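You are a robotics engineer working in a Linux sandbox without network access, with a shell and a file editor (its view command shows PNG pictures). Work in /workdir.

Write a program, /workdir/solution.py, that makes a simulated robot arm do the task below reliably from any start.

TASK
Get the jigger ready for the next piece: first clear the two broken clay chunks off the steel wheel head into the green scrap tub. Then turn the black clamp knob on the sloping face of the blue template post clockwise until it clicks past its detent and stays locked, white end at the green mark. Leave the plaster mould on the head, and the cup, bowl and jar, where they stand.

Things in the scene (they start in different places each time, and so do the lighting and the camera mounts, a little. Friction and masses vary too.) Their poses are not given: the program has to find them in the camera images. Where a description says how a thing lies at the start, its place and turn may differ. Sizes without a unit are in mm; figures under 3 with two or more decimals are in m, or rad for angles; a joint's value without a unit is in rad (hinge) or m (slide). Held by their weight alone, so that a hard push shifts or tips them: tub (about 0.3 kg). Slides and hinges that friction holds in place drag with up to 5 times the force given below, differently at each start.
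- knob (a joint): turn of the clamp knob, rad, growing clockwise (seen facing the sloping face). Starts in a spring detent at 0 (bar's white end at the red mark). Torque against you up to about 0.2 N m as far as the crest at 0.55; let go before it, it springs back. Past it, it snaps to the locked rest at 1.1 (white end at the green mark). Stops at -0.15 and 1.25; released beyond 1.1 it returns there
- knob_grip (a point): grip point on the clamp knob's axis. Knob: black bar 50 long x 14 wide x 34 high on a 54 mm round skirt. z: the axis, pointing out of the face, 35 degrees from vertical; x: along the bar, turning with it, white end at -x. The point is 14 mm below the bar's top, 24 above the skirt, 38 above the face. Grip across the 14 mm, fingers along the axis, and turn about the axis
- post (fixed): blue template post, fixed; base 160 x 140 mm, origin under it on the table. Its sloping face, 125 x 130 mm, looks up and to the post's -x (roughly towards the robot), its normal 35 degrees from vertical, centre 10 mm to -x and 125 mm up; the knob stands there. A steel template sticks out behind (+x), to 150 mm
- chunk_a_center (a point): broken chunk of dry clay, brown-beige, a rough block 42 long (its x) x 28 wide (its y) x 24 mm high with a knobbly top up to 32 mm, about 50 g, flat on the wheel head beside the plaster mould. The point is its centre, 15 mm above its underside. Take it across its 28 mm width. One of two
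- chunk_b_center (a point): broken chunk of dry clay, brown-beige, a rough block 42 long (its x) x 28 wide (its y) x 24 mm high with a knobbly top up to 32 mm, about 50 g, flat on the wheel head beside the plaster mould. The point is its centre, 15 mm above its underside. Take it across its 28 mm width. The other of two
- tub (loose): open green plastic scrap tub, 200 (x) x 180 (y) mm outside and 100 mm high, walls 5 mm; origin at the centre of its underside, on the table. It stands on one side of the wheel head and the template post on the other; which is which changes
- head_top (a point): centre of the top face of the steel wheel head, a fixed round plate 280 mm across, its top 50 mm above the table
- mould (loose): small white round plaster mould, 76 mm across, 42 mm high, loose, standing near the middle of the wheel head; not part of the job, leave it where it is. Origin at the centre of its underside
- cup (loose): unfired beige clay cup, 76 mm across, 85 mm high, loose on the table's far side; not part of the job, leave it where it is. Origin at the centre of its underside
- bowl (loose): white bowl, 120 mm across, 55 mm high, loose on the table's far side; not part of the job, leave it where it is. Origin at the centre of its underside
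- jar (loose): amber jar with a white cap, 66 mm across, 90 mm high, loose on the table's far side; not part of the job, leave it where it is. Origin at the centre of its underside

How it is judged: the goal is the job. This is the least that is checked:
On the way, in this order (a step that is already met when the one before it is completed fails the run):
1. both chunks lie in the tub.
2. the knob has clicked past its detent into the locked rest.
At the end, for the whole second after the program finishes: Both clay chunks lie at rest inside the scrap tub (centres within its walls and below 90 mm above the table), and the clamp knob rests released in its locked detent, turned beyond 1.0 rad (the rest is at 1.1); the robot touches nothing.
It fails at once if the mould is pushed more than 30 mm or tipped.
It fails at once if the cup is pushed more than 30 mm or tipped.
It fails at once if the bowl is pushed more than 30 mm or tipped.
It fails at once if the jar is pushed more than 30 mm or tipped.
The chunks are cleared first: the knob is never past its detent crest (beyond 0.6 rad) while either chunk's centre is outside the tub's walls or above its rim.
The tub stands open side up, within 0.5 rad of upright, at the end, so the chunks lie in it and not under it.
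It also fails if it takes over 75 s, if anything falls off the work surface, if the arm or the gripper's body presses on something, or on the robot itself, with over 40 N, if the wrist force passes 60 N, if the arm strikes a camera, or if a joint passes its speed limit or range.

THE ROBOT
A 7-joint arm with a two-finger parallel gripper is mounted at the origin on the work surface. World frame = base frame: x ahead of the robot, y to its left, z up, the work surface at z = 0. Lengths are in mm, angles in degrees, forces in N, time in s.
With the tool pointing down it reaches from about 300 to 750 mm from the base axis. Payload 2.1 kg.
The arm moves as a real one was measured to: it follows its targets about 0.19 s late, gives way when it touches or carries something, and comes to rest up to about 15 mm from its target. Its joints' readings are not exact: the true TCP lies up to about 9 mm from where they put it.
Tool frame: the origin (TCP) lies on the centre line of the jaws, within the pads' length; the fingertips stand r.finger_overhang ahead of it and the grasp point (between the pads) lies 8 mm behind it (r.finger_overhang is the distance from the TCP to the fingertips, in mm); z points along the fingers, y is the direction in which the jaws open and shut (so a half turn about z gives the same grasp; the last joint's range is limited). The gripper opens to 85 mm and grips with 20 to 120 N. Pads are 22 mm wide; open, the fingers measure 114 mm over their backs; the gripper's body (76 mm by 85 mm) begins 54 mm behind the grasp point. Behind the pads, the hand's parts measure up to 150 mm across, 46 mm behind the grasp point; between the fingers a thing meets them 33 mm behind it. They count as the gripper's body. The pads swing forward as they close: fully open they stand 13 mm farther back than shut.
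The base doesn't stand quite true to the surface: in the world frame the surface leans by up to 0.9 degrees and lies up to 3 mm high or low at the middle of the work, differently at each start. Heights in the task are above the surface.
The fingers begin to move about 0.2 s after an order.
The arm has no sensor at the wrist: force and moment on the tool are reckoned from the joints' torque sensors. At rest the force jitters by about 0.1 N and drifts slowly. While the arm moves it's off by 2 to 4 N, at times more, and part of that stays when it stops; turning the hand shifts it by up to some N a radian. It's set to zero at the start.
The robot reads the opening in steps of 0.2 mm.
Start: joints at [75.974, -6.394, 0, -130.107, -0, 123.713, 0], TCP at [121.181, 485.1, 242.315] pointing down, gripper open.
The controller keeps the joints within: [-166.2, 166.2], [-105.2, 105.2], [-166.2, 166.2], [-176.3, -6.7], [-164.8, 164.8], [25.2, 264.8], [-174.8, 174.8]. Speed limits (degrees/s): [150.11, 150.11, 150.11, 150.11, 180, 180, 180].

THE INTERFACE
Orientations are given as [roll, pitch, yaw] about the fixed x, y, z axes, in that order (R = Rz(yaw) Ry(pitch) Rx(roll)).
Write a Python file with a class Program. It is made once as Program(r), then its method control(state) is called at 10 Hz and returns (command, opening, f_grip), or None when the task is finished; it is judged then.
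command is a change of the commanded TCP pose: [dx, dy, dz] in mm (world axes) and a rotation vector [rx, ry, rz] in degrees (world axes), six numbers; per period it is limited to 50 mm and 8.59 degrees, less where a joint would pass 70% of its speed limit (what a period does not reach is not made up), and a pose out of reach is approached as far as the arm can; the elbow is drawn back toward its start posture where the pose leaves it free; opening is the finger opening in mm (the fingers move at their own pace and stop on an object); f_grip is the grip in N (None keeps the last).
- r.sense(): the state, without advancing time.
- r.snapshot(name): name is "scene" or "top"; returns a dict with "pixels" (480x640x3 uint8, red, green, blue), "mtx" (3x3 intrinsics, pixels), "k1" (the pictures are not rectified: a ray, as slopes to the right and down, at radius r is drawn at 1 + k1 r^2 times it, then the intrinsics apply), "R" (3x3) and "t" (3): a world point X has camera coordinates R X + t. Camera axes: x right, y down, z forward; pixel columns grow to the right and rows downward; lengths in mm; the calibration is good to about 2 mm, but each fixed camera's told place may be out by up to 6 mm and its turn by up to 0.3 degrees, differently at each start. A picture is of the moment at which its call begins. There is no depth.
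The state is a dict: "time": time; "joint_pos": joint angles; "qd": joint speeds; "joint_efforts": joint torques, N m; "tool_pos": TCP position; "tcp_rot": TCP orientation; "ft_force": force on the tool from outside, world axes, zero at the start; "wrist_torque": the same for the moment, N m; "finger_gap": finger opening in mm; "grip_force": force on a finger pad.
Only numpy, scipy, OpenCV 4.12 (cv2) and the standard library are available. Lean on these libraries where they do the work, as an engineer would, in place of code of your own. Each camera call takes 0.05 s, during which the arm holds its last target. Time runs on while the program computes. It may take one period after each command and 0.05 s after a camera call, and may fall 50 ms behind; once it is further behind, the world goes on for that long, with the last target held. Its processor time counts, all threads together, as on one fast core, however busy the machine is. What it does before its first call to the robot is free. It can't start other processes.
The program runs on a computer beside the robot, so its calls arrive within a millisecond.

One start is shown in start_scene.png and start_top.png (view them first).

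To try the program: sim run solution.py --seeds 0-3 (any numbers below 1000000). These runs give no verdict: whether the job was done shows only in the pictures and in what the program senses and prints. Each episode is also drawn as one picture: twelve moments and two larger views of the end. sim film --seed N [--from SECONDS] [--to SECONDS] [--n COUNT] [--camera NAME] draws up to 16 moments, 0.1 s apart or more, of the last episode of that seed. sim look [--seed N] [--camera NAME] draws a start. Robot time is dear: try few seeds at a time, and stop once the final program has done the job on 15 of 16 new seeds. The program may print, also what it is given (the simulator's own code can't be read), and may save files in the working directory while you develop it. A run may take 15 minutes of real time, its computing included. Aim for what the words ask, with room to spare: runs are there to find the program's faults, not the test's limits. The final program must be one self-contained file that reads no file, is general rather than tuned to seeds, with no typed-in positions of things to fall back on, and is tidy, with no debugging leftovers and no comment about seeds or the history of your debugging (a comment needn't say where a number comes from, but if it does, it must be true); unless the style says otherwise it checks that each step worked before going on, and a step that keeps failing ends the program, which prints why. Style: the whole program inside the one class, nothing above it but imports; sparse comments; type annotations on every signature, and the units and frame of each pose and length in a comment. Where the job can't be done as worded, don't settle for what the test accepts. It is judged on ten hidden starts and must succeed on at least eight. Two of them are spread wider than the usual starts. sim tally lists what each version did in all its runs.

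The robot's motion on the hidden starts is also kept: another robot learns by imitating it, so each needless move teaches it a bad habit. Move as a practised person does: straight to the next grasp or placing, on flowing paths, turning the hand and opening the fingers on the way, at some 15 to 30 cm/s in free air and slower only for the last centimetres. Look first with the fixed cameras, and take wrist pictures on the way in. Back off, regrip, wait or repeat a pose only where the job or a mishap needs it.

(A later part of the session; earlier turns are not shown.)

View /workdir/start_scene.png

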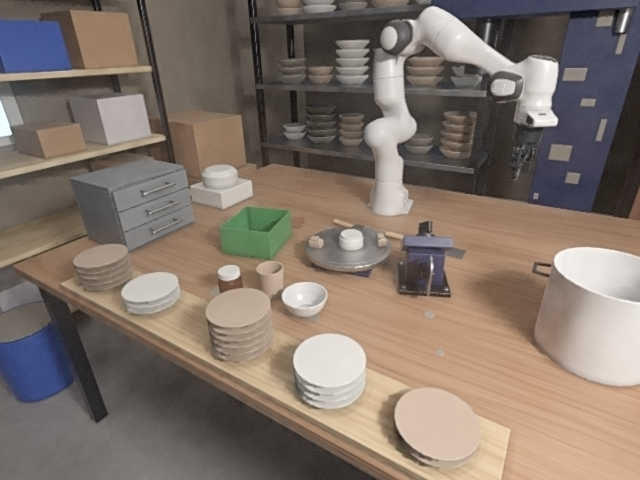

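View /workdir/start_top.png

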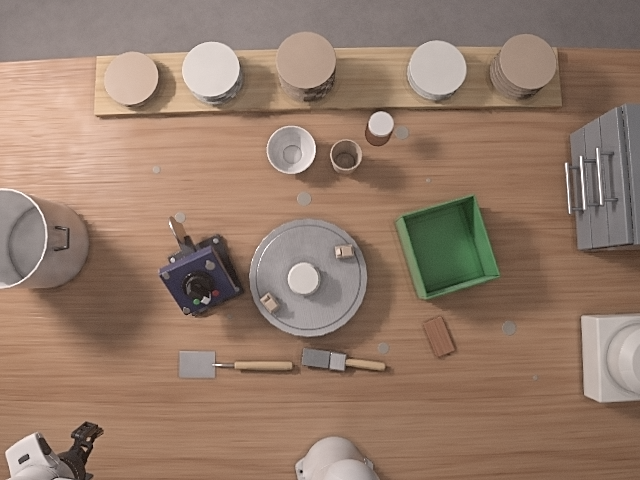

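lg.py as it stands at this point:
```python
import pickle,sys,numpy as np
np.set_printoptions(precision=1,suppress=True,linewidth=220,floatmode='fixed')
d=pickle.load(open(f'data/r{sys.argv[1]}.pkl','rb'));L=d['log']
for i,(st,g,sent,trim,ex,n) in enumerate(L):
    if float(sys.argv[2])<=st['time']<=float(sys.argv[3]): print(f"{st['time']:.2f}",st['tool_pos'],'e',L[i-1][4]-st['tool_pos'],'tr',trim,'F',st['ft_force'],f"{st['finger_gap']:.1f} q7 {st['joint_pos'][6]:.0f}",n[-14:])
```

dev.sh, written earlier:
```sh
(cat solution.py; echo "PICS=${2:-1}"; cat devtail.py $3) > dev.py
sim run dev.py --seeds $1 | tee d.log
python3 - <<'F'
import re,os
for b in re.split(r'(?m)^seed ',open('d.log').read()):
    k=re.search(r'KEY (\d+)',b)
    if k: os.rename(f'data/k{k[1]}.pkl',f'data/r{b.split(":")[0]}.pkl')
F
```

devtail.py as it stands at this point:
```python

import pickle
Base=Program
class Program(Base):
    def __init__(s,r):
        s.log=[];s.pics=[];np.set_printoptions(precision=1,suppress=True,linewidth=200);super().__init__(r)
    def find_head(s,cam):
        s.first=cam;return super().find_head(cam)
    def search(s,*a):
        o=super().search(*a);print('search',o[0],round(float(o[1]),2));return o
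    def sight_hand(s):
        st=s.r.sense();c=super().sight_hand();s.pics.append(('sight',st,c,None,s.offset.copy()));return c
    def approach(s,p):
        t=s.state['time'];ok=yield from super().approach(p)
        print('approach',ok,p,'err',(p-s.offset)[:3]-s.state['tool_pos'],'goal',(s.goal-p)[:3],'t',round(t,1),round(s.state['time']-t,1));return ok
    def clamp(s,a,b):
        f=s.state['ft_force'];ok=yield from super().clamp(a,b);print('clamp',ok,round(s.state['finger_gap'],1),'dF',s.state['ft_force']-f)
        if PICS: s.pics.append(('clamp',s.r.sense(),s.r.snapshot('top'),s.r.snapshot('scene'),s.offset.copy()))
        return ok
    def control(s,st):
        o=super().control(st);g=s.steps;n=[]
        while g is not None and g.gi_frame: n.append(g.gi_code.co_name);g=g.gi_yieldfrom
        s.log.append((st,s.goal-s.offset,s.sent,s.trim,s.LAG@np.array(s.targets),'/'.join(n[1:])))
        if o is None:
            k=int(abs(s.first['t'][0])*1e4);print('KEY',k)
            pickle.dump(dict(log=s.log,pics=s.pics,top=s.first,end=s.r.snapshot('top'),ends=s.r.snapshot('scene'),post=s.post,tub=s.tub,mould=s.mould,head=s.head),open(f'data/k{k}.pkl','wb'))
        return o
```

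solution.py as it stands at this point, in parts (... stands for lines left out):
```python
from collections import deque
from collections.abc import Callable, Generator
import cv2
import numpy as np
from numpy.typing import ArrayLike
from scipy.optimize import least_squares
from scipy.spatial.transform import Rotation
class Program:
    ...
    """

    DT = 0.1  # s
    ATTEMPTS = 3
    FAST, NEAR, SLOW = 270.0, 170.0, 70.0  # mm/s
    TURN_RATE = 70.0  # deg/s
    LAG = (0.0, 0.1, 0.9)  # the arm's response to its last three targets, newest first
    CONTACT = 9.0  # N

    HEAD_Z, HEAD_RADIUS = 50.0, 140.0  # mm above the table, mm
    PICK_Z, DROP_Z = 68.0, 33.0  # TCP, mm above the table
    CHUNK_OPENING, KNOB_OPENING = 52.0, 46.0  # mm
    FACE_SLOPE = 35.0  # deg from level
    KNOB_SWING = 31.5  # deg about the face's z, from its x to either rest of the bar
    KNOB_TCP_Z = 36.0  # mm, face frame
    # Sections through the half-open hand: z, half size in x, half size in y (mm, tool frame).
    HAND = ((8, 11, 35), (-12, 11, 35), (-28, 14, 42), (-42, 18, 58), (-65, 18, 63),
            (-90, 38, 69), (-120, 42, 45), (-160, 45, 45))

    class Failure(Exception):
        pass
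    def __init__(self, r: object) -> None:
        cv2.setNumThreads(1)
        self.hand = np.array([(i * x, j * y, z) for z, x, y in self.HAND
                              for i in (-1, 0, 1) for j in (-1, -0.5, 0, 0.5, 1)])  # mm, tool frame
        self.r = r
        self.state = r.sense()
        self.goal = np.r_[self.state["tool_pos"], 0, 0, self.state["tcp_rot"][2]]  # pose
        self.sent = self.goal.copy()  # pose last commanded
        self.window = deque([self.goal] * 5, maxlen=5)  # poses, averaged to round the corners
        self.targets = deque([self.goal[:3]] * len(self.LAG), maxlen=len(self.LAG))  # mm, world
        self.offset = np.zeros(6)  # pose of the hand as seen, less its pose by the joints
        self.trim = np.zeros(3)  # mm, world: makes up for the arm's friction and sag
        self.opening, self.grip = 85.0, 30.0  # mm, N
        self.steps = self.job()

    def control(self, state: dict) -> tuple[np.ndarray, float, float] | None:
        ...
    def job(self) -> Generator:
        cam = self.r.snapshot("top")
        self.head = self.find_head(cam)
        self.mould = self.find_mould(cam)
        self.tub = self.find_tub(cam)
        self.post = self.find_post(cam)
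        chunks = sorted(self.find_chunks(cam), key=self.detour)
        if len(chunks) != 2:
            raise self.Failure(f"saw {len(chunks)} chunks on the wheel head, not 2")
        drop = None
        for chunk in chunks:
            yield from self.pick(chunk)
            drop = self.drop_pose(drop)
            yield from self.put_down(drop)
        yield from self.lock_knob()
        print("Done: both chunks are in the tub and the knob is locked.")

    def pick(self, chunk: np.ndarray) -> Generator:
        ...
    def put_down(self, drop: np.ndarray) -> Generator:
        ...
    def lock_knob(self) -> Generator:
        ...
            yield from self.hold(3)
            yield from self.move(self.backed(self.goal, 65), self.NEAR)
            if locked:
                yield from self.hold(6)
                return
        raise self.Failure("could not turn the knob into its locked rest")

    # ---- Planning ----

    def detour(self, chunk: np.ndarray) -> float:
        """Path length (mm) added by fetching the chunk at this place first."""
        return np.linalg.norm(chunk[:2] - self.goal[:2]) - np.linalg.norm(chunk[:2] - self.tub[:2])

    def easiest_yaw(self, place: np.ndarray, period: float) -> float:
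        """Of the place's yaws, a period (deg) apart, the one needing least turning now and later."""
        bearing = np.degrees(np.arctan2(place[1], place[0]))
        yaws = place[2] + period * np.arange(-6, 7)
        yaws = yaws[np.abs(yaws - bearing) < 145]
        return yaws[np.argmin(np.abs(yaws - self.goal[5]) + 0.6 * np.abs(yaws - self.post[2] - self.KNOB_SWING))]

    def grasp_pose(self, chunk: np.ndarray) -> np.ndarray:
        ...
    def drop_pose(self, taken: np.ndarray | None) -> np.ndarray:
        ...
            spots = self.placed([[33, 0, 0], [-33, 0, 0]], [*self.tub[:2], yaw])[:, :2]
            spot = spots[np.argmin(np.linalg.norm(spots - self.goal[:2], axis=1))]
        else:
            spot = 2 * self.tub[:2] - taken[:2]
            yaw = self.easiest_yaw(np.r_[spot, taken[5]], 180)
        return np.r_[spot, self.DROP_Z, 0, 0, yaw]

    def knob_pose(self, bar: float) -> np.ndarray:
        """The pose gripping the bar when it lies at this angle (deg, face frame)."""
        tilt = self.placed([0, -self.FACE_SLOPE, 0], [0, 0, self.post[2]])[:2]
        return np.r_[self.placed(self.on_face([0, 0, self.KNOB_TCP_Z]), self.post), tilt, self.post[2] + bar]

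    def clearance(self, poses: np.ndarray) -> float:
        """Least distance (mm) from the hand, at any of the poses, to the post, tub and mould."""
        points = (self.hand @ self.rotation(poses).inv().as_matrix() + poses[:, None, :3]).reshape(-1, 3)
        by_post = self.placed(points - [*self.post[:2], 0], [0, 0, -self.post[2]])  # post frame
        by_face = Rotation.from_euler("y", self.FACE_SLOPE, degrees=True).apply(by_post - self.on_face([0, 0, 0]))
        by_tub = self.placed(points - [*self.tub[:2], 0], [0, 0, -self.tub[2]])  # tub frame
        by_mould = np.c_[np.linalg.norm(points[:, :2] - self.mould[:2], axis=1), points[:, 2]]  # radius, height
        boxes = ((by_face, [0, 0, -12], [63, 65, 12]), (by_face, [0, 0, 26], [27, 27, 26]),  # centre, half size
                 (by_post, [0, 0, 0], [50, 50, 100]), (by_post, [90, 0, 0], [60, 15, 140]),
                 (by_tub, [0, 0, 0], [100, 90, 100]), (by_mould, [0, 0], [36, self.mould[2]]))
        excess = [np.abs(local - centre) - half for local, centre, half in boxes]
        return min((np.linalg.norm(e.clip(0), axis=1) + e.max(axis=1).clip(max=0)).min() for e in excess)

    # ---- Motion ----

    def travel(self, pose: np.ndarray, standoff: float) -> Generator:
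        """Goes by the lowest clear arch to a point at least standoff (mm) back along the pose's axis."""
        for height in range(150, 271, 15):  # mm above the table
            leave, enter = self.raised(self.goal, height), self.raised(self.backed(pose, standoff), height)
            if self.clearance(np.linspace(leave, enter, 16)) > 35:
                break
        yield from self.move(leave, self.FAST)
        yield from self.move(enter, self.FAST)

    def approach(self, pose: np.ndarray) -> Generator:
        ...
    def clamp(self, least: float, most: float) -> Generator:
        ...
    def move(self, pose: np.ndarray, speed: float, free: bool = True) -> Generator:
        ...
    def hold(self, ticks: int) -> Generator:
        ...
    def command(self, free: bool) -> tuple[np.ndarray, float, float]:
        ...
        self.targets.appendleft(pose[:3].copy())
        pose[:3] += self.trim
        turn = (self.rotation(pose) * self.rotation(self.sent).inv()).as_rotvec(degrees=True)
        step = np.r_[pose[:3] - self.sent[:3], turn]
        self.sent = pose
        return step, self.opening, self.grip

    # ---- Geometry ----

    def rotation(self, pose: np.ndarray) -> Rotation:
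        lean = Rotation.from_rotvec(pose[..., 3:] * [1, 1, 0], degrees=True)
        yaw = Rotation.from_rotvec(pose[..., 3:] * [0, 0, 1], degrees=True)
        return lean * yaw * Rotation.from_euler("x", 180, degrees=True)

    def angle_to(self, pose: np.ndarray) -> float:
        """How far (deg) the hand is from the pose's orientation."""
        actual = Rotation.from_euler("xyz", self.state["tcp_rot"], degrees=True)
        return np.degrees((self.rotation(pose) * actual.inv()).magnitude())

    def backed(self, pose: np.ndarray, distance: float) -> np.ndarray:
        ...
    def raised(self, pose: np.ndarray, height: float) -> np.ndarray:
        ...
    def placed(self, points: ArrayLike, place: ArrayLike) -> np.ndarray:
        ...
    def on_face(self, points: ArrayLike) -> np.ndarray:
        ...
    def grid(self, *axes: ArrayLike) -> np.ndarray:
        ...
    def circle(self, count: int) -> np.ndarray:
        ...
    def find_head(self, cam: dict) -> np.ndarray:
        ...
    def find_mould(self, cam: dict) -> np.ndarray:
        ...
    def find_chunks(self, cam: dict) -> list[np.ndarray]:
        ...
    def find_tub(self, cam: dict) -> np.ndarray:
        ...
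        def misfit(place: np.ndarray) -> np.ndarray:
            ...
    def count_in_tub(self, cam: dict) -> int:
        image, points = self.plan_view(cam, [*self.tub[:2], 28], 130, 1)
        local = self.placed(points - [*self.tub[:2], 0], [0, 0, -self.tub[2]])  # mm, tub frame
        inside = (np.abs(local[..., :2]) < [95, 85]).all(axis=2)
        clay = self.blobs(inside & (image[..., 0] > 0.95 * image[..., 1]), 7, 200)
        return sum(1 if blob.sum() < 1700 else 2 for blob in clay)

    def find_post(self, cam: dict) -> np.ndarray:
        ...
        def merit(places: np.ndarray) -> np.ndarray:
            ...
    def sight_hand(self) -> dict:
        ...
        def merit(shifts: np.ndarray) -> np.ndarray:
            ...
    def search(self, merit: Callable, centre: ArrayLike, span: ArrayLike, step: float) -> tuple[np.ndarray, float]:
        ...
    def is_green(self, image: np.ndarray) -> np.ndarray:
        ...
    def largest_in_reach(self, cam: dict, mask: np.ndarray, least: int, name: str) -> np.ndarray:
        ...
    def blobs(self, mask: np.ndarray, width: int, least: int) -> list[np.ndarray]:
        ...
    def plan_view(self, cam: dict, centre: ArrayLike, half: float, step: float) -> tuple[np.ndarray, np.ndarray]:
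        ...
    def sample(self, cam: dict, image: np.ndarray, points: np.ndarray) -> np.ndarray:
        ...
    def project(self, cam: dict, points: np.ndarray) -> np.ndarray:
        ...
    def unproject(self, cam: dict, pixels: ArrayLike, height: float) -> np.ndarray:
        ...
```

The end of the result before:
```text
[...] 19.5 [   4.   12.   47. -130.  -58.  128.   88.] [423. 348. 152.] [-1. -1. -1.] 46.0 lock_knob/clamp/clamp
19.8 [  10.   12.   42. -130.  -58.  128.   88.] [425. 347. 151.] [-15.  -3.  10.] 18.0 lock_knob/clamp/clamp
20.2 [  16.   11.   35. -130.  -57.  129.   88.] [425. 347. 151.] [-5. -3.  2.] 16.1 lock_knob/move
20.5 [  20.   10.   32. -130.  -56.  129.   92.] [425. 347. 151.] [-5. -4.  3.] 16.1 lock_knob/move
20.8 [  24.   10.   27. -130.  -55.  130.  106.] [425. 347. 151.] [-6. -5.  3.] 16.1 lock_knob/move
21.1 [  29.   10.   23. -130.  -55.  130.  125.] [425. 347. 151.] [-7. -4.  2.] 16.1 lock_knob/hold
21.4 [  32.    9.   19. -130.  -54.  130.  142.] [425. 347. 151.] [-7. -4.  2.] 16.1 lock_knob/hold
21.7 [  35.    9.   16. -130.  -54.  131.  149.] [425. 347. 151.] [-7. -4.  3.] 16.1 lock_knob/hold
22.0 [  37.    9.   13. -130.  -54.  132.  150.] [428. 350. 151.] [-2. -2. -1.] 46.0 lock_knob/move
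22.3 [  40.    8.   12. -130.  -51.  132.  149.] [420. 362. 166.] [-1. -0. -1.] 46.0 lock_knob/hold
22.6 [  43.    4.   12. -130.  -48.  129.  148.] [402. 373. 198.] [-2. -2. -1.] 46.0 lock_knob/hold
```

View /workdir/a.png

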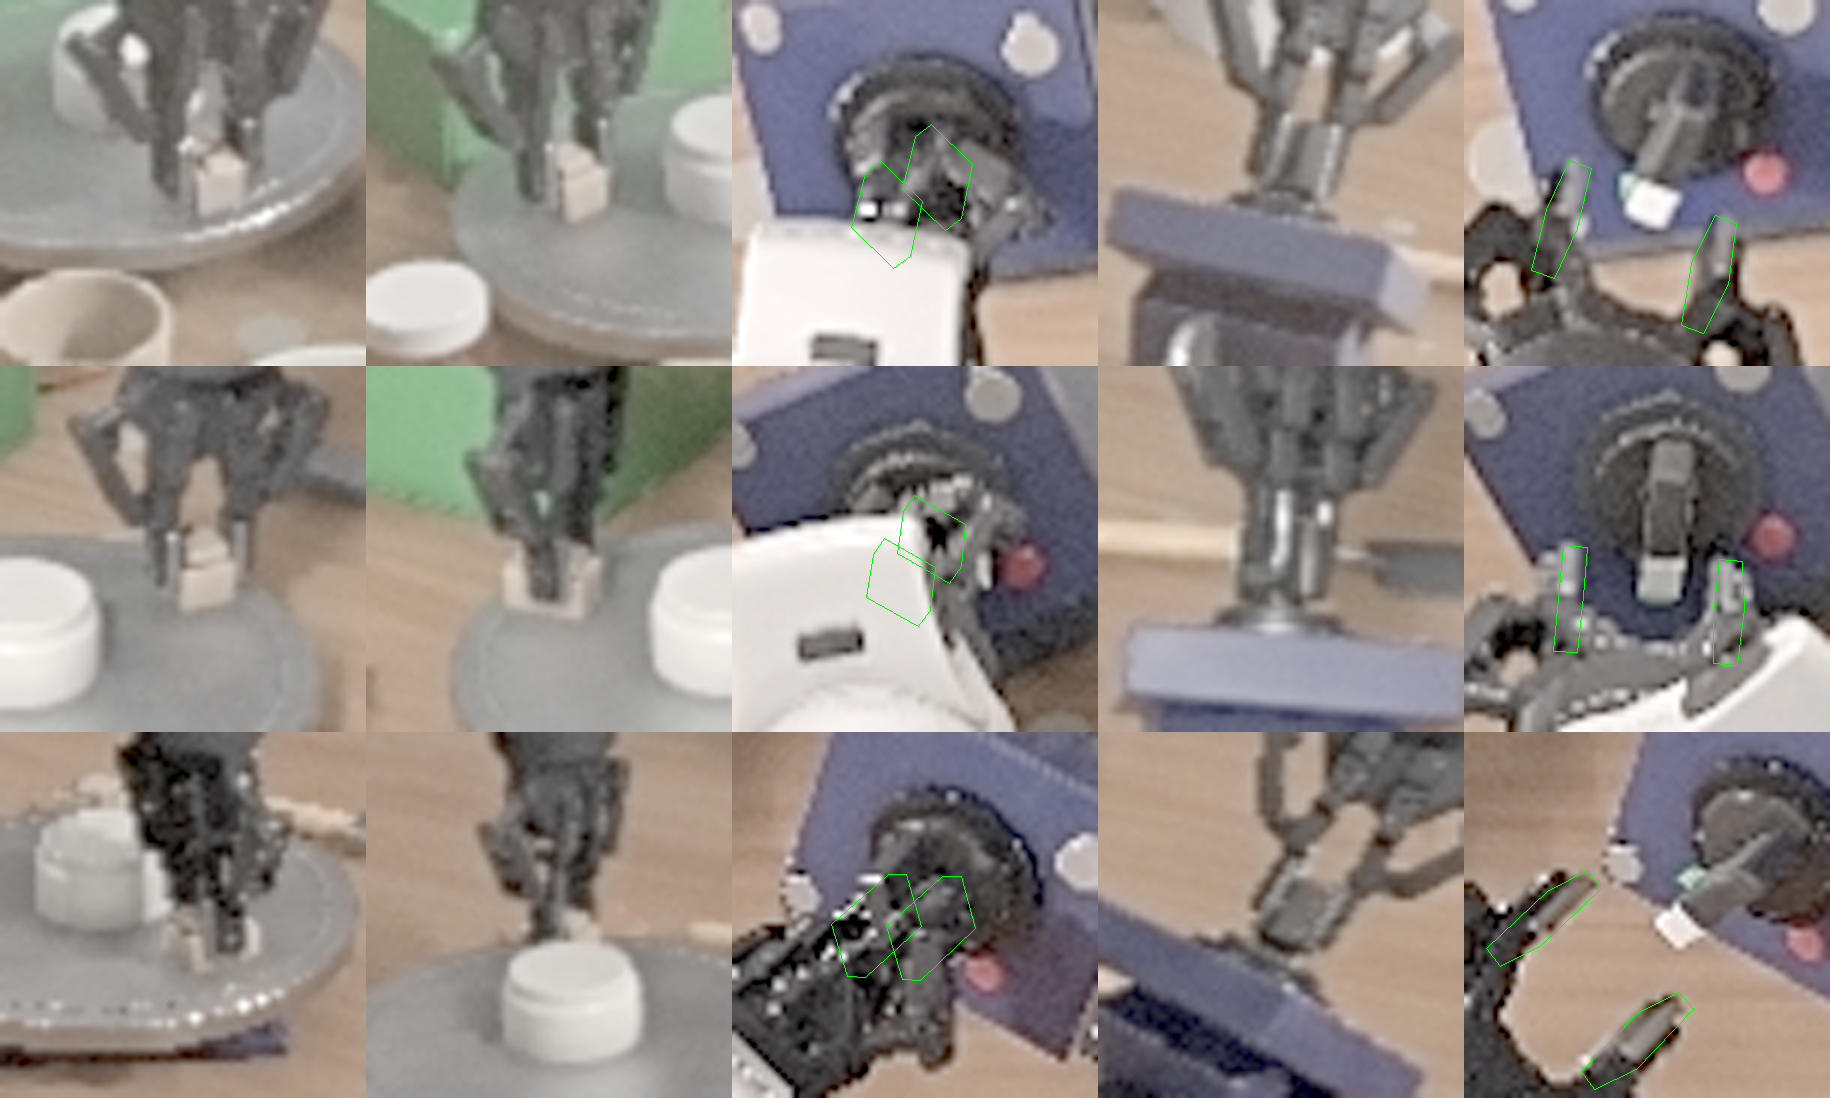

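```bash
cd /workdir; cat > ik.py <<'E'
import numpy as np,pickle,cv2
from solution import Program
DH=[(0,.333,0),(0,0,-90),(0,.316,90),(.0825,0,90),(-.0825,.384,-90),(0,0,90),(.088,.2694,90)]
Q0=np.radians([75.974,-6.394,0,-130.107,0,123.713,0]);VL=np.radians([150]*4+[180]*3)
def fk(q):
    T=np.eye(4);Z=[];O=[]
    for (a,d,al),t in zip(DH,q):
        ca,sa=(1,0) if al==0 else (0,np.sign(al));c,s=np.cos(t),np.sin(t)
        T=T@np.array([[c,-s,0,a],[s*ca,c*ca,-sa,-d*sa],[s*sa,c*sa,ca,d*ca],[0,0,0,1]]);Z.append(T[:3,2]);O.append(T[:3,3])
    Z=np.array(Z);return T,np.r_[np.cross(Z,T[:3,3]-O).T,Z.T]
def RM(p): return cv2.Rodrigues(np.radians([p[3],p[4],0]))[0]@cv2.Rodrigues(np.radians([0,0,p[5]]))[0]@np.diag([1,-1,-1])
def step(q,p,k=.05,lam=.02,w=np.ones(7),it=3):
    R=RM(p)
    for i in range(it):
        T,J=fk(q);e=np.r_[p[:3]/1e3-T[:3,3],cv2.Rodrigues(R@T[:3,:3].T)[0][:,0]]
        Ji=J.T@np.linalg.inv(J@J.T+lam**2*np.eye(6));d=Ji@e
        if i==0: d+=(np.eye(7)-Ji@J)@(k*w*(Q0-q))
        q=q+d
    return q
if __name__=='__main__':
  Ls=[pickle.load(open(f'data/r{s}.pkl','rb'))['log'] for s in range(3)]
  for wn,w in(('all',np.ones(7)),('no1',np.r_[0,np.ones(6)]),('no7',np.r_[np.ones(6),0]),('no17',np.r_[0,np.ones(5),0]),('q3',np.eye(7)[2])):
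   for k in(.025,.05,.1):
    for lam in(.003,.02):
        o=[]
        for L in Ls:
            q=Q0;Q=[]
            for l in L: q=step(q,l[2],k,lam,w);Q.append(q)
            o.append(np.sqrt(np.mean((np.degrees(Q)[:-3]-[l[0]['joint_pos'] for l in L[3:]])**2)))
        print(wn,k,lam,np.round(o,1))
E
OMP_NUM_THREADS=1 python3 ik.py
```

```text
all 0.025 0.003 [10.6 15.1 16.7]
all 0.025 0.02 [10.6 15.1 16.6]
all 0.05 0.003 [10.9 16.8 17.4]
all 0.05 0.02 [10.8 16.9 17.4]
all 0.1 0.003 [35.  18.8 18.8]
all 0.1 0.02 [35.1 18.9 18.7]
no1 0.025 0.003 [ 5.  8. 22.]
no1 0.025 0.02 [ 5.   7.5 22. ]
no1 0.05 0.003 [ 7.4  6.4 22.7]
no1 0.05 0.02 [ 7.4  6.3 22.7]
no1 0.1 0.003 [10.  12.3 23.4]
no1 0.1 0.02 [10.  12.4 23.4]
no7 0.025 0.003 [15.9 18.7 17.9]
no7 0.025 0.02 [15.8 18.6 17.8]
no7 0.05 0.003 [16.2 19.2 18.5]
no7 0.05 0.02 [16.1 19.2 18.4]
no7 0.1 0.003 [36.1 20.5 19.4]
no7 0.1 0.02 [36.2 20.5 19.4]
no17 0.025 0.003 [5.1 8.8 6.9]
no17 0.025 0.02 [5.1 8.6 6.9]
no17 0.05 0.003 [1.6 4.1 2.7]
no17 0.05 0.02 [1.6 4.  2.6]
no17 0.1 0.003 [2.9 5.  3.5]
no17 0.1 0.02 [2.9 5.1 3.5]
q3 0.025 0.003 [ 7.2 10.9  7.8]
q3 0.025 0.02 [ 7.2 10.7  7.8]
q3 0.05 0.003 [2.9 7.7 3.8]
q3 0.05 0.02 [2.9 7.5 3.8]
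q3 0.1 0.003 [3.2 5.3 2.9]
q3 0.1 0.02 [3.2 5.3 2.9]
```

```bash
cd /workdir; cat > ik2.py <<'E'
from ik import *
from multiprocessing import Pool
def seg(a,b,v,w=70):
    n=int(np.ceil(10*max(np.linalg.norm((b-a)[:3])/v,np.linalg.norm((b-a)[3:])/w)));return list(np.linspace(a,b,n+1)[1:])
def trial(a):
    seed,(u,bulge,dz,f)=a;g=np.random.default_rng(seed);s=g.choice([-1,1])
    post=[g.uniform(440,650),s*g.uniform(190,410),g.uniform(-40,40)];tub=np.array([g.uniform(400,620),-s*g.uniform(210,420),160,0,0,g.uniform(-30,100)])
    c,sn=np.cos(np.radians(post[2])),np.sin(np.radians(post[2]));n=np.array([-.574*c,-.574*sn,.819,0,0,0])
    K=np.array([post[0]-10*c,post[1]-10*sn,125,35*sn,-35*c,post[2]+31.5])+36*n;E=K+75*n;K2=K-[0,0,0,0,0,65]
    q=Q0.copy();q[0]=np.arctan2(tub[1],tub[0]);q[6]=q[0]-np.radians(tub[5])
    for _ in range(4): q=step(q,tub)
    V=tub+u*(E-tub);V[0]+=bulge;V[2]+=dz;V[3:5]=f*E[3:5]
    parts=[seg(tub,V,270)+seg(V,E,270),seg(E,K+25*n,170)+seg(K+25*n,K,70)+[K]*12,seg(K,K2,70)+[K2]*8,seg(K2,K2+50*n,170)+[K2+50*n]*5]
    W=[tub]*5;o=[];tot=0;lim=999
    for P in parts:
        m=0
        for p in P:
            W=W[1:]+[p];q2=step(q,np.mean(W,0),it=2);m=max(m,(abs(q2-q)*10/VL).max());tot+=abs(q2-q)[:6].sum();q=q2
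            d=np.degrees(q);lim=min(lim,(d-[-166,-105,-166,-176,-165,25,-175]).min(),([166,105,166,-7,165,265,175]-d).min())
        o.append(m)
    return o+[tot,lim]
if __name__=='__main__':
  np.set_printoptions(precision=2,suppress=True,linewidth=200)
  with Pool(4) as P:
    for opt in[(.5,0,0,.5),(.5,70,0,.5),(.5,0,0,0),(.5,60,0,0),(.5,60,0,1),(.5,0,0,1),(.5,0,70,.5),(.5,50,50,.2),(.5,120,0,.5)]:
        r=np.array(P.map(trial,[(s,opt) for s in range(120)]));print(opt,'mean',r.mean(0),'>.7',(r[:,:4]>.7).mean(0),'max',r.max(0)[:4],'lim',np.sort(r[:,5])[:3])
E
OMP_NUM_THREADS=1 python3 ik2.py
```

```text
(0.5, 0, 0, 0.5) mean [ 0.39  0.42  0.3   0.27  8.1  23.56] >.7 [0.03 0.13 0.   0.09] max [1.03 1.67 0.36 1.33] lim [0.77 1.54 4.39]
(0.5, 70, 0, 0.5) mean [ 0.36  0.39  0.31  0.26  7.39 29.18] >.7 [0.   0.09 0.   0.09] max [0.7  1.48 0.38 1.33] lim [1.33 2.46 6.94]
(0.5, 0, 0, 0) mean [ 0.43  0.48  0.31  0.26  7.5  28.93] >.7 [0.04 0.14 0.   0.08] max [0.84 1.53 0.37 1.33] lim [1.07 2.85 7.34]
(0.5, 60, 0, 0) mean [ 0.43  0.47  0.31  0.27  7.16 31.19] >.7 [0.03 0.11 0.   0.09] max [0.8  1.52 0.37 1.33] lim [1.22 3.32 8.01]
(0.5, 60, 0, 1) mean [ 0.7   0.39  0.3   0.28  9.18 24.75] >.7 [0.42 0.14 0.   0.1 ] max [1.79 1.76 0.36 1.35] lim [2.1  2.3  2.77]
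(0.5, 0, 0, 1) mean [ 0.62  0.42  0.29  0.29  9.92 17.95] >.7 [0.27 0.15 0.   0.11] max [1.22 1.47 0.36 1.34] lim [-5.79 -0.6  -0.35]
(0.5, 0, 70, 0.5) mean [ 0.39  0.46  0.3   0.27  8.17 25.56] >.7 [0.03 0.14 0.   0.09] max [0.86 1.74 0.36 1.33] lim [0.86 2.04 6.12]
(0.5, 50, 50, 0.2) mean [ 0.41  0.47  0.31  0.27  7.37 30.55] >.7 [0.03 0.14 0.   0.08] max [0.76 1.54 0.37 1.33] lim [1.13 3.06 7.68]
(0.5, 120, 0, 0.5) mean [ 0.36  0.38  0.32  0.26  7.11 31.25] >.7 [0.   0.07 0.   0.09] max [0.68 1.47 0.37 1.33] lim [1.51 2.93 7.52]
```

```bash
cd /workdir; python3 - <<'E'
s=open('solution.py').read()
def rep(a,b):
    global s
    assert a in s,a
    s=s.replace(a,b)
def span(a,b,t):
    global s
    s=s[:s.index(a)]+t+s[s.index(b):]
rep("    CHUNK_OPENING, KNOB_OPENING = 52.0, 46.0  # mm\n","    OPENING = 52.0  # mm\n")
rep("    CONTACT = 9.0  # N\n",'''    CONTACT = 9.0  # N
    JOINT_RATES = (70, 70, 70, 70, 80, 80, 95)  # deg/s, the most asked of each joint
    # Modified Denavit-Hartenberg a (mm), d (mm), alpha (deg), from the base to the TCP.
    LINKS = ((0, 333, 0), (0, 0, -90), (0, 316, 90), (82.5, 0, 90), (-82.5, 384, -90), (0, 0, 90), (88, 269.4, 90))
''')
rep("        self.offset = np.zeros(6)","        self.under_way = deque([np.zeros(7)] * 2, maxlen=2)  # deg, joint steps sent but not yet made\n        self.offset = np.zeros(6)")
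rep("85.0, 30.0  # mm, N","self.OPENING, 30.0  # mm, N")
span("        drop = None\n","    # ---- Planning",'''        yield from self.clear_head(chunks)
        yield from self.lock_knob()
        print("Done: both chunks are in the tub and the knob is locked.")

    def clear_head(self, chunks: list[np.ndarray]) -> Generator:
        """Moves the chunks at these places into the tub."""
        taken, mishaps = None, 0
        while chunks:
            grasp = self.grasp_pose(chunks.pop(0))
            yield from self.travel(grasp, 70)
            self.sight_hand()
            if (yield from self.approach(grasp)) and (yield from self.clamp(18, 47)):
                drop = self.drop_pose(taken)
                if (yield from self.put_down(drop)):
                    taken = drop
                    continue
            mishaps += 1
            chunks = yield from self.look_again()
            if chunks and mishaps > self.ATTEMPTS:
                raise self.Failure("keep missing or losing the chunks")

    def put_down(self, drop: np.ndarray) -> Generator:
        """Lets the chunk go at this pose; returns whether it was still held above the tub."""
        yield from self.travel(drop, 100)
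        if self.state["finger_gap"] < 12:
            return False
        yield from self.move(self.backed(drop, 60), self.FAST)
        yield from self.move(drop, self.NEAR)
        yield from self.hold(4)
        yield from self.release()
        return True

    def look_again(self) -> Generator:
        """Takes the hand out of the view of the head; returns the places of the chunks on it."""
        yield from self.release()
        yield from self.travel(np.r_[self.tub[:2], 200, 0, 0, self.easiest_yaw(self.tub, 30)], 0)
        yield from self.hold(6)
        cam = self.r.snapshot("top")
        self.mould = self.find_mould(cam)
        return self.find_chunks(cam)

    def lock_knob(self) -> Generator:
        start = self.knob_pose()
        for attempt in range(self.ATTEMPTS):
            self.grip = 40.0 + 30 * attempt  # N
            yield from self.travel(start, 75, bow=0.15)
            if self.count_in_tub(self.sight_hand()) < 2:
                raise self.Failure("the tub does not hold both chunks, so the knob is left alone")
            locked = ((yield from self.approach(start)) and (yield from self.clamp(9, 23))
                      and (yield from self.twist(start[5] - 2 * self.KNOB_SWING - 2)))
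            yield from self.release()
            yield from self.move(self.backed(self.goal, 55), self.NEAR)
            if locked:
                yield from self.hold(6)
                return
        raise self.Failure("could not turn the knob into its locked rest")

''')
rep("np.arange(-6, 7)","np.arange(-12, 13)")
span("    def knob_pose","    def clearance",'''    def knob_pose(self) -> np.ndarray:
        """The pose on the unlocked bar, with the hand half turned if the last joint would near its stop."""
        x, y, yaw = self.post
        tilt = self.placed([0, -self.FACE_SLOPE, 0], [0, 0, yaw])[:2]
        askew = np.degrees(np.arctan2(y, x)) - yaw
        flip = 180 * np.sign(askew) * (abs(askew) > 60)
        return np.r_[self.placed(self.on_face([0, 0, self.KNOB_TCP_Z]), self.post), tilt, yaw + self.KNOB_SWING + flip]

''')
span("    def travel","    # ---- Geometry",'''    def travel(self, pose: np.ndarray, standoff: float, bow: float = 0.0) -> Generator:
        """Goes by the lowest clear arch to a point at least standoff (mm) back along the pose's axis.

        The path bends away from the base by the share bow of its length.
        """
        for height in range(150, 271, 15):  # mm above the table
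            leave, enter = self.raised(self.goal, height), self.raised(self.backed(pose, standoff), height)
            middle = (leave + enter) / 2
            middle[0] += bow * np.linalg.norm((enter - leave)[:2])
            if self.clearance(np.r_[np.linspace(leave, middle, 8), np.linspace(middle, enter, 8)]) > 35:
                break
        for corner in (leave, middle, enter) if bow else (leave, enter):
            yield from self.move(corner, self.FAST)

    def approach(self, pose: np.ndarray) -> Generator:
        """Slides in along the tool axis, stopping on contact; returns whether it got deep enough."""
        yield from self.move(self.backed(pose, 35), self.NEAR)
        axis = self.rotation(pose).apply([0, 0, 1])
        unloaded = self.state["ft_force"]
        for _ in range(22):
            left = (pose - self.goal)[:3] @ axis  # mm along the tool axis
            self.goal = self.backed(pose, max(left - self.SLOW * self.DT, 0))
            yield from self.advance()
            error = (pose - self.offset)[:3] - self.state["tool_pos"]  # mm, world
            if (unloaded - self.state["ft_force"]) @ axis > self.CONTACT:
                self.goal = self.backed(pose, error @ axis + 6)
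                self.window.extend([self.goal - self.offset] * self.window.maxlen)
                return error @ axis < 9
            if np.linalg.norm(error) < 6 and np.linalg.norm(np.cross(error, axis)) < 3.5:
                break
        return np.linalg.norm(error) < 10

    def clamp(self, least: float, most: float) -> Generator:
        """Shuts the fingers; returns whether they stopped on a thing of a width (mm) in this range."""
        self.opening = 0.0
        for tick in range(15):
            before = self.state["finger_gap"]
            yield from self.advance(free=tick < 3)
            if tick >= 3 and abs(before - self.state["finger_gap"]) < 0.7:
                break
        return least < self.state["finger_gap"] < most

    def release(self) -> Generator:
        self.opening = self.OPENING
        for _ in range(3):
            yield from self.advance(free=False)

    def twist(self, yaw: float) -> Generator:
        """Turns the held bar to this yaw (deg), giving way to its pull; returns whether it got there."""
        for _ in range(35):
            self.goal = np.r_[self.goal[:5], max(self.goal[5] - 0.8 * self.TURN_RATE * self.DT, yaw)]
            force = self.state["ft_force"]
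            self.trim += (0.1 * (force - force.clip(-4, 4))).clip(-2, 2)
            yield from self.advance(free=False)
            if np.linalg.norm(force) > 42:
                return False
            if self.angle_to(np.r_[self.goal[:5], yaw]) < 7:
                return 9 < self.state["finger_gap"] < 23
        return False

    def move(self, pose: np.ndarray, speed: float) -> Generator:
        """Leads the goal straight to the pose at this speed (mm/s); the next move blends in."""
        change = pose - self.goal
        seconds = max(np.linalg.norm(change[:3]) / speed, np.linalg.norm(change[3:]) / self.TURN_RATE)
        for goal in np.linspace(self.goal, pose, int(np.ceil(seconds / self.DT)) + 1)[1:]:
            self.goal = goal
            yield from self.advance()

    def hold(self, ticks: int) -> Generator:
        for _ in range(ticks):
            yield from self.advance()

    def advance(self, free: bool = True) -> Generator:
        """One smoothed step toward the goal, spread over more periods where a joint would race.

        In free air the arm's tracking error is trimmed out.
        """
        self.window.append(self.goal - self.offset)
        target = np.mean(self.window, axis=0)  # pose
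        while True:
            if free:
                error = self.LAG @ np.array(self.targets)[:, :3] - self.state["tool_pos"]  # mm, world
                self.trim = (self.trim + 0.2 * error.clip(-8, 8)).clip(-25, 25)
            last = self.targets[0]
            joints = self.joint_step(self.difference(target, last))
            share = 1 / max(1, np.max(np.abs(joints) / self.JOINT_RATES) / self.DT)
            self.under_way.append(share * joints)
            self.targets.appendleft(last + share * (target - last))
            pose = self.targets[0] + np.r_[self.trim, 0, 0, 0]
            step, self.sent = self.difference(pose, self.sent), pose
            yield step, self.opening, self.grip
            if share > 0.5:
                return

''')
rep("deque([self.goal[:3]] * len(self.LAG), maxlen=len(self.LAG))  # mm, world","deque([self.goal] * len(self.LAG), maxlen=len(self.LAG))  # poses, before the trim")
rep("    def angle_to",'''    def difference(self, pose: np.ndarray, origin: np.ndarray) -> np.ndarray:
        """Shift (mm) and rotation vector (deg), world axes, from the origin pose to the pose."""
        return np.r_[(pose - origin)[:3], (self.rotation(pose) * self.rotation(origin).inv()).as_rotvec(degrees=True)]

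    def joint_step(self, step: np.ndarray) -> np.ndarray:
        """The least joint motion (deg) that makes this step of the TCP (mm and deg, world axes)."""
        origin, frame, origins, axes = np.zeros(3), Rotation.identity(), [], []
        for (a, d, alpha), angle in zip(self.LINKS, self.state["joint_pos"] + sum(self.under_way)):
            origin = origin + frame.apply([a, 0, 0])
            frame = frame * Rotation.from_euler("XZ", [alpha, angle], degrees=True)
            axes.append(frame.apply([0, 0, 1]))
            origin = origin + d * axes[-1]
            origins.append(origin)
        jacobian = np.c_[np.radians(np.cross(axes, origin - origins)), axes].T
        return np.linalg.lstsq(jacobian, step, rcond=1e-4)[0]

    def angle_to''')
rep("image[..., 0] > 0.95 * image[..., 1]","image[..., 0] > 0.9 * image[..., 1]")
open('solution.py','w').write(s)
t=open('devtail.py').read().replace("s.LAG@np.array(s.targets)","s.LAG@np.array(s.targets)[:,:3]");open('devtail.py','w').write(t)
t=open('ik2.py').read()
t=t.replace("g.uniform(440,650),s*g.uniform(190,410),g.uniform(-40,40)","g.uniform(410,680),s*g.uniform(180,440),g.uniform(-52,52)").replace("post[2]+31.5])","post[2]+31.5+180*np.sign(ask)*(abs(ask)>60)])").replace("    c,sn=","    ask=np.degrees(np.arctan2(post[1],post[0]))-post[2]\n    c,sn=").replace("return o+[tot,lim]","return o+[tot,lim,*post,ask,*d]")
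t=t[:t.index("    for opt in")]+"    r=np.array(P.map(trial,[(s,(.5,90,0,.5)) for s in range(500)]));print(r[np.argsort(r[:,5])[:12],5:].round())\n"
open('ik3.py','w').write(t)
E
OMP_NUM_THREADS=1 python3 ik3.py; bash dev.sh 0,1,8,11 0
```

```text
[[  -4.  423.  181.   27.   -4.   28.  -33.    1. -179.   26.  181.    9.]
 [  -3.  415.  190.   10.   15.    8.  -37.   39. -177.   33.  176.   38.]
 [  -3.  422.  185.   35.  -12.   35.  -34.  -15. -179.   17.  179.    2.]
 [   1.  433.  234.   30.   -2.   32.  -25.    3. -173.   28.  184.   10.]
 [   2.  442.  200.    9.   15.    1.  -30.   42. -173.   31.  179.   38.]
 [   2.  517. -388.  -33.   -4.   93.   -2. -126. -146.   27.  182.    6.]
 [   2.  426.  259.   37.   -6.   42.  -24.   -9. -173.   19.  184.   10.]
 [   3.  453. -207.  -15.  -10.   -8.  -25.  -19. -173.   13.  183.    7.]
 [   4.  464.  203.   16.    8.    4.  -23.   37. -168.   50.  182.   10.]
 [   5.  431.  251.   13.   18.    1.  -29.   48. -170.   26.  179.   45.]
 [   5.  473.  198.   22.    1.   22.  -20.   11. -169.   36.  184.    8.]
 [   6.  445.  253.    9.   20.   -7.  -29.   54. -167.   24.  177.   50.]]
seed 0: ran (23.17 s, 0.07 s of it while the program computed)
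  peaks (forces smoothed over 0.04 s; joint_speed as a share of its limit): {'wrist_N': 20.98, 'joint_speed': 0.54}
  printed:
    search [524.7 219.8   6.2] 6.82
    search [3.3 2.7 0. ] 0.72
    approach True [637.4   6.9  68.    0.    0.   64.8] err [-1.6 -1.4 -4.4] goal [0. 0. 0.] t 2.8 1.6
    clamp True 27.3 dF [-2.   1.   3.4]
    search [3.3 2.4 0. ] 0.78
    approach True [ 638.7 -146.5   68.     0.     0.    79.7] err [ 0.7  2.2 -3.6] goal [0. 0. 0.] t 9.4 1.2
    clamp True 27.3 dF [-0.6 -0.3 -1.4]
    search [0.  2.9 0. ] 0.62
    approach True [494.2 216.5 154.5   3.8 -34.8  37.7] err [-3.2  1.4 -0.6] goal [0. 0. 0.] t 16.7 1.5
    clamp True 17.8 dF [-10.6  -3.8  11. ]
    Done: both chunks are in the tub and the knob is locked.
    KEY 58732
seed 1: ran (22.59 s, 0.09 s of it while the program computed)
  peaks (forces smoothed over 0.04 s; joint_speed as a share of its limit): {'wrist_N': 7.61, 'joint_speed': 0.55}
  printed:
    search [584.8 349.3  21.3] 6.69
    search [-6.4  7.8  0. ] 0.71
    approach True [513.8  56.6  68.    0.    0.   52.6] err [-1.2 -1.7 -4.9] goal [0. 0. 0.] t 2.3 1.1
    clamp True 27.3 dF [-1.3 -0.  -0.3]
    search [-5.3 10.   0. ] 0.75
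    approach True [624.9 -75.8  68.    0.    0.  101.1] err [ 0.7  1.7 -4.1] goal [0. 0. 0.] t 8.6 1.2
    clamp True 27.3 dF [ 0.7 -0.3 -0.8]
    search [-7.8  8.   0. ] 0.68
    approach True [556.3 338.2 154.5  12.7 -32.6  52.8] err [-1.   1.5  2. ] goal [0. 0. 0.] t 16.3 1.4
    clamp True 17.0 dF [-5.4 -4.3  5. ]
    Done: both chunks are in the tub and the knob is locked.
    KEY 282013
seed 8: ran (23.47 s, 0.07 s of it while the program computed)
  peaks (forces smoothed over 0.04 s; joint_speed as a share of its limit): {'wrist_N': 28.16, 'joint_speed': 0.51}
  printed:
    search [ 536.8 -219.4    6.2] 5.17
    search [-2.7 -1.3  0. ] 0.69
    approach True [461.8 -96.5  68.    0.    0.  117.2] err [-0.7  1.4 -4.2] goal [0. 0. 0.] t 2.7 1.1
    clamp True 27.3 dF [-0.2  0.2 -0.2]
    search [-2.4  0.   0. ] 0.65
    approach True [444.3  83.4  68.    1.4 -11.9   6.7] err [2.7 1.5 1.3] goal [0. 0. 0.] t 9.4 1.3
    clamp True 27.3 dF [-0.2  1.3 -1.3]
    search [-3.3  0.   0. ] 0.65
    approach True [ 506.3 -222.7  154.5    3.8  -34.8   37.7] err [-1.1 -0.8 -1.1] goal [0. 0. 0.] t 17.2 1.4
    clamp True 17.2 dF [-18.8   5.7  19. ]
    Done: both chunks are in the tub and the knob is locked.
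    KEY 206112
seed 11: ran (24.67 s, 0.17 s of it while the program computed)
  peaks (forces smoothed over 0.04 s; joint_speed as a share of its limit): {'wrist_N': 10.11, 'joint_speed': 0.71}
  printed:
    search [ 502.7 -314.4  -30.7] 5.47
    search [-8.4  2.7  0. ] 0.64
    approach True [ 512.7 -188.5   69.8   -6.9   -0.8    6.9] err [-1.6 -1.3 -4.7] goal [0. 0. 0.] t 3.1 1.2
    clamp True 27.7 dF [ 0.3 -0.7 -0.9]
    search [-6.7  4.9  0. ] 0.56
    approach True [520.4  -8.1  68.    0.    0.  -21.3] err [ 3.1 -0.1  1.3] goal [0. 0. 0.] t 9.9 1.4
    clamp True 27.1 dF [-0.9  0.  -0.8]
    search [-5.3  2.4  0. ] 0.58
    approach True [ 476.3 -298.7  154.5  -17.9  -30.1    0.8] err [ 2.5 -2.6 -0.5] goal [0. 0. 0.] t 17.7 1.4
    clamp True 13.2 dF [-7.6  4.1  4.6]
    Done: both chunks are in the tub and the knob is locked.
    KEY 282342
seed 0 drawn, picture: /workdir/pics/film_34_0.png
seed 1 drawn, picture: /workdir/pics/film_34_1.png
seed 8 drawn, picture: /workdir/pics/film_34_8.png
seed 11 drawn, picture: /workdir/pics/film_34_11.png
4 run
```

```bash
cd /workdir; python3 lg.py 8 17.6 22; python3 - <<'E'
import pickle,numpy as np
for s in (0,1,8,11):
    L=pickle.load(open(f'data/r{s}.pkl','rb'))['log'];q=np.abs([l[0]['qd'] for l in L]);print(q.max(0).round(),[round(L[i][0]['time'],1) for i in q.argmax(0)])
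E
sed -i 's/KNOB_TCP_Z = 36.0/KNOB_TCP_Z = 43.0/' solution.py; bash dev.sh 0,8,9 0
```

```text
17.67 [ 463.3 -205.8  207.4] e [11.0 -6.7 -0.2] tr [0.7 8.1 4.8] F [-2.5  2.9 -1.5] 52.0 q7 -87 proach/advance
17.77 [ 466.4 -210.7  203.2] e [ 10.7 -11.1  -1.6] tr [2.3 6.5 4.5] F [-2.5  2.3 -1.6] 52.0 q7 -90 proach/advance
17.87 [ 472.0 -212.3  196.6] e [  9.8 -13.4  -2.4] tr [3.9 4.9 4.0] F [-1.7  1.8 -1.3] 52.0 q7 -94 proach/advance
17.97 [ 479.1 -212.0  187.8] e [  9.0 -13.1  -2.3] tr [5.5 3.3 3.5] F [-1.5  2.1 -1.9] 52.0 q7 -97 proach/advance
18.07 [ 486.5 -211.7  178.6] e [  6.9 -12.8  -0.8] tr [6.9 1.7 3.4] F [-1.3  3.0 -3.2] 52.0 q7 -99 proach/advance
18.17 [ 493.7 -212.2  170.9] e [  4.3 -11.8   0.3] tr [7.8 0.1 3.4] F [-1.9  3.0 -1.6] 52.0 q7 -100 proach/advance
18.27 [ 500.4 -213.3  165.3] e [  1.6 -10.2   0.2] tr [ 8.1 -1.5  3.5] F [-1.1  2.3 -3.1] 52.0 q7 -101 proach/advance
18.37 [ 505.6 -215.0  161.4] e [-0.6 -8.3 -0.4] tr [ 8.0 -3.1  3.4] F [-1.0  3.0 -2.4] 52.0 q7 -101 proach/advance
18.47 [ 508.9 -217.2  158.6] e [-1.5 -5.8 -0.9] tr [ 7.7 -4.3  3.2] F [-1.0  2.4 -2.0] 52.0 q7 -101 proach/advance
18.57 [ 510.4 -219.6  156.7] e [-1.5 -3.2 -1.1] tr [ 7.4 -4.9  3.0] F [-0.8  3.0 -2.3] 52.0 q7 -101 proach/advance
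18.67 [ 510.7 -221.9  155.6] e [-1.1 -0.8 -1.1] tr [ 7.2 -5.1  2.8] F [-0.9  2.8 -2.9] 52.0 q7 -101 /clamp/advance
18.77 [ 510.4 -223.9  155.1] e [-0.7  1.1 -0.6] tr [ 7.0 -4.8  2.6] F [-1.4  3.3 -2.5] 52.0 q7 -101 /clamp/advance
18.87 [ 510.2 -225.1  154.8] e [-0.6  2.4 -0.3] tr [ 5.4 -3.0  0.4] F [-2.2  3.7 -2.2] 52.0 q7 -100 /clamp/advance
18.97 [ 510.6 -225.4  154.9] e [-1.0  2.7 -0.4] tr [ 5.4 -3.0  0.4] F [-1.8  3.4 -2.2] 38.7 q7 -100 /clamp/advance
19.07 [ 511.4 -225.1  155.3] e [-1.8  2.3 -0.8] tr [ 5.4 -3.0  0.4] F [-6.7  5.0 -0.1] 23.8 q7 -99 /clamp/advance
19.17 [ 510.7 -223.3  154.1] e [-1.0  0.6  0.4] tr [ 5.4 -3.0  0.4] F [-22.0   8.3  18.7] 17.2 q7 -99 /clamp/advance
19.27 [ 510.7 -223.3  154.2] e [-1.0  0.6  0.3] tr [ 5.4 -3.0  0.4] F [-19.8   8.4  16.1] 17.2 q7 -98 /twist/advance
19.37 [ 510.6 -223.3  154.2] e [-1.0  0.6  0.3] tr [ 5.4 -3.0  0.4] F [-17.4   7.8  13.9] 17.2 q7 -97 /twist/advance
19.47 [ 510.6 -223.2  154.4] e [-0.9  0.5  0.1] tr [ 5.4 -3.0  0.4] F [-10.1   6.0   6.2] 17.2 q7 -97 /twist/advance
19.57 [ 510.4 -223.2  154.6] e [-0.8  0.5 -0.1] tr [ 5.4 -3.0  0.4] F [ 0.9  3.0 -5.9] 17.2 q7 -95 /twist/advance
19.67 [ 510.4 -223.3  154.6] e [-0.8  0.6 -0.1] tr [ 5.4 -3.0  0.4] F [ 3.4  1.8 -7.8] 17.2 q7 -93 /twist/advance
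19.77 [ 510.4 -223.5  154.6] e [-0.8  0.8 -0.1] tr [ 5.4 -3.0  0.4] F [ 6.2  1.1 -9.2] 17.2 q7 -90 /twist/advance
19.87 [ 510.4 -223.9  154.8] e [-0.8  1.2 -0.3] tr [ 5.4 -3.0  0.4] F [  9.8   0.7 -13.8] 17.0 q7 -87 /twist/advance
19.97 [ 510.5 -224.3  154.8] e [-0.9  1.6 -0.3] tr [ 5.4 -3.0  0.4] F [ 12.2  -0.5 -16.4] 17.0 q7 -83 /twist/advance
20.07 [ 510.6 -224.8  154.9] e [-0.9  2.0 -0.4] tr [ 5.4 -3.0  0.4] F [ 11.4  -0.2 -16.0] 17.0 q7 -80 /twist/advance
20.17 [ 510.7 -225.4  154.6] e [-1.1  2.6 -0.2] tr [ 5.4 -3.0  0.4] F [ 2.2  1.4 -5.5] 17.0 q7 -75 /twist/advance
20.27 [ 510.9 -226.0  154.5] e [-1.2  3.3  0.0] tr [ 5.4 -3.0  0.4] F [-5.2  4.2  4.0] 17.0 q7 -71 /twist/advance
20.37 [ 510.8 -226.6  154.4] e [-1.2  3.8  0.1] tr [ 5.4 -3.0  0.4] F [-6.0  4.3  3.7] 17.0 q7 -66 /twist/advance
20.47 [ 510.8 -227.1  154.4] e [-1.1  4.4  0.1] tr [ 5.4 -3.0  0.4] F [-4.8  4.5  2.6] 17.0 q7 -62 /twist/advance
20.57 [ 510.7 -227.6  154.4] e [-1.1  4.8  0.1] tr [ 5.4 -3.0  0.4] F [-3.4  4.8  2.0] 17.0 q7 -57 /twist/advance
20.67 [ 510.6 -228.0  154.3] e [-1.0  5.2  0.2] tr [ 5.4 -3.0  0.4] F [-3.8  5.1  0.3] 17.0 q7 -53 /twist/advance
20.77 [ 510.5 -228.2  154.3] e [-0.9  5.5  0.2] tr [ 5.4 -3.0  0.4] F [-2.1  4.2 -0.4] 17.0 q7 -50 elease/advance
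20.87 [ 510.4 -228.4  154.2] e [-0.8  5.7  0.2] tr [ 5.4 -3.0  0.4] F [-0.8  4.4 -0.9] 17.0 q7 -47 elease/advance
20.97 [ 510.4 -228.6  154.2] e [-0.8  5.8  0.3] tr [ 5.4 -3.0  0.4] F [ 0.1  4.0 -1.5] 17.0 q7 -45 elease/advance
21.07 [ 510.7 -228.0  154.3] e [-1.1  5.3  0.2] tr [ 5.1 -2.0  0.4] F [-1.5  6.1 -0.9] 30.2 q7 -44 b/move/advance
21.17 [ 511.7 -226.9  154.7] e [-2.1  4.2 -0.2] tr [ 4.7 -1.2  0.3] F [-0.6  5.5 -1.8] 45.3 q7 -43 b/move/advance
21.27 [ 512.6 -226.2  155.5] e [-3.1  3.4 -0.8] tr [ 4.1 -0.5  0.2] F [-0.5  4.6 -2.7] 52.0 q7 -42 b/move/advance
21.37 [ 513.0 -224.2  158.1] e [-5.2  1.3 -0.9] tr [ 3.0 -0.2  0.0] F [-0.2  6.0 -2.2] 52.0 q7 -41 b/move/advance
21.47 [ 511.8 -222.7  163.7] e [-7.4 -0.6 -1.7] tr [ 1.6 -0.3 -0.3] F [ 0.2  6.3 -3.0] 52.0 q7 -40 b/hold/advance
21.57 [ 508.4 -222.8  171.4] e [-8.7 -1.0 -2.7] tr [-0.0 -0.5 -0.9] F [-0.3  5.9 -2.9] 52.0 q7 -39 b/hold/advance
21.67 [ 502.9 -224.1  179.3] e [-8.4 -0.2 -3.1] tr [-1.6 -0.6 -1.5] F [-0.9  6.4 -1.6] 52.0 q7 -38 b/hold/advance
21.77 [ 496.0 -226.2  186.3] e [-6.6  1.3 -2.8] tr [-3.0 -0.3 -2.0] F [-0.1  6.8 -1.6] 52.0 q7 -37 b/hold/advance
21.87 [ 488.4 -228.8  191.7] e [-4.2  3.3 -0.7] tr [-3.8  0.3 -2.2] F [-1.5  5.5 -1.0] 52.0 q7 -36 b/hold/advance
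21.97 [ 481.7 -231.4  194.6] e [-2.0  5.4  2.9] tr [-4.2  1.4 -1.6] F [-0.4  5.1 -1.3] 52.0 q7 -35 b/hold/advance
[81. 31. 71. 34. 27. 28. 55.] [17.6, 2.8, 17.6, 2.8, 17.5, 8.8, 16.7]
[24. 35. 26. 37. 82. 35. 95.] [17.1, 7.7, 17.1, 8.6, 16.8, 7.7, 16.3]
[76. 35. 66. 38. 37. 36. 63.] [18.1, 11.9, 18.1, 12.9, 17.9, 11.9, 2.7]
[106.  34.  96.  46.  86.  27.  70.] [22.3, 3.1, 22.5, 13.5, 22.1, 16.2, 22.1]
seed 0: ran (23.07 s, 0.07 s of it while the program computed)
  peaks (forces smoothed over 0.04 s; joint_speed as a share of its limit): {'wrist_N': 11.59, 'joint_speed': 0.49}
  printed:
    search [524.7 219.8   6.2] 6.82
    search [3.3 2.7 0. ] 0.72
    approach True [637.4   6.9  68.    0.    0.   64.8] err [-1.6 -1.4 -4.4] goal [0. 0. 0.] t 2.8 1.6
    clamp True 27.3 dF [-2.   1.   3.4]
    search [3.3 2.4 0. ] 0.78
    approach True [ 638.7 -146.5   68.     0.     0.    79.7] err [ 0.7  2.2 -3.6] goal [0. 0. 0.] t 9.4 1.2
    clamp True 27.3 dF [-0.6 -0.3 -1.4]
    search [0.  3.1 0. ] 0.61
    approach True [490.2 216.  160.2   3.8 -34.8  37.7] err [-3.3  1.3 -0.3] goal [0. 0. 0.] t 16.7 1.5
    clamp True 16.1 dF [-7.4 -2.8  8.2]
    Done: both chunks are in the tub and the knob is locked.
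    KEY 58732
seed 8: ran (23.47 s, 0.07 s of it while the program computed)
  peaks (forces smoothed over 0.04 s; joint_speed as a share of its limit): {'wrist_N': 27.55, 'joint_speed': 0.47}
  printed:
    search [ 536.8 -219.4    6.2] 5.17
    search [-2.7 -1.3  0. ] 0.69
    approach True [461.8 -96.5  68.    0.    0.  117.2] err [-0.7  1.4 -4.2] goal [0. 0. 0.] t 2.7 1.1
    clamp True 27.3 dF [-0.2  0.2 -0.2]
    search [-2.4  0.   0. ] 0.65
    approach True [444.3  83.4  68.    1.4 -11.9   6.7] err [2.7 1.5 1.3] goal [0. 0. 0.] t 9.4 1.3
    clamp True 27.3 dF [-0.2  1.3 -1.3]
    search [-3.3 -0.4  0. ] 0.66
    approach True [ 502.3 -223.2  160.2    3.8  -34.8   37.7] err [-2.1 -1.8 -0.7] goal [0. 0. 0.] t 17.2 1.4
    clamp True 13.5 dF [-18.6   6.8  16.8]
    Done: both chunks are in the tub and the knob is locked.
    KEY 206112
seed 9: ran (22.99 s, 0.09 s of it while the program computed)
  peaks (forces smoothed over 0.04 s; joint_speed as a share of its limit): {'wrist_N': 17.31, 'joint_speed': 0.4}
  printed:
    search [ 527.2 -275.1   38.2] 5.41
    search [2.9 4.7 0. ] 0.65
    approach True [452.   68.7  69.8  -4.3  -5.5  52.3] err [-0.  -0.3 -6. ] goal [0. 0. 0.] t 2.1 1.1
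    clamp True 27.9 dF [ 1.2 -0.9 -0.2]
    search [4.9 6.  0. ] 0.7
    approach True [617.8  16.3  68.    0.    0.  143.3] err [ 1.5 -0.6 -0.1] goal [0. 0. 0.] t 8.0 1.6
    clamp True 27.3 dF [-0.7  0.9 -1.1]
    search [4.2 5.8 0. ] 0.66
    approach True [ 500.  -296.5  160.2   21.7  -27.5 -110.3] err [ 0.9 -2.5 -2.3] goal [0. 0. 0.] t 16.8 1.4
    clamp True 13.2 dF [-7.3  2.5  1.4]
    Done: both chunks are in the tub and the knob is locked.
    KEY 246063
seed 0 drawn, picture: /workdir/pics/film_37_0.png
seed 8 drawn, picture: /workdir/pics/film_37_8.png
seed 9 drawn, picture: /workdir/pics/film_37_9.png
3 run
```

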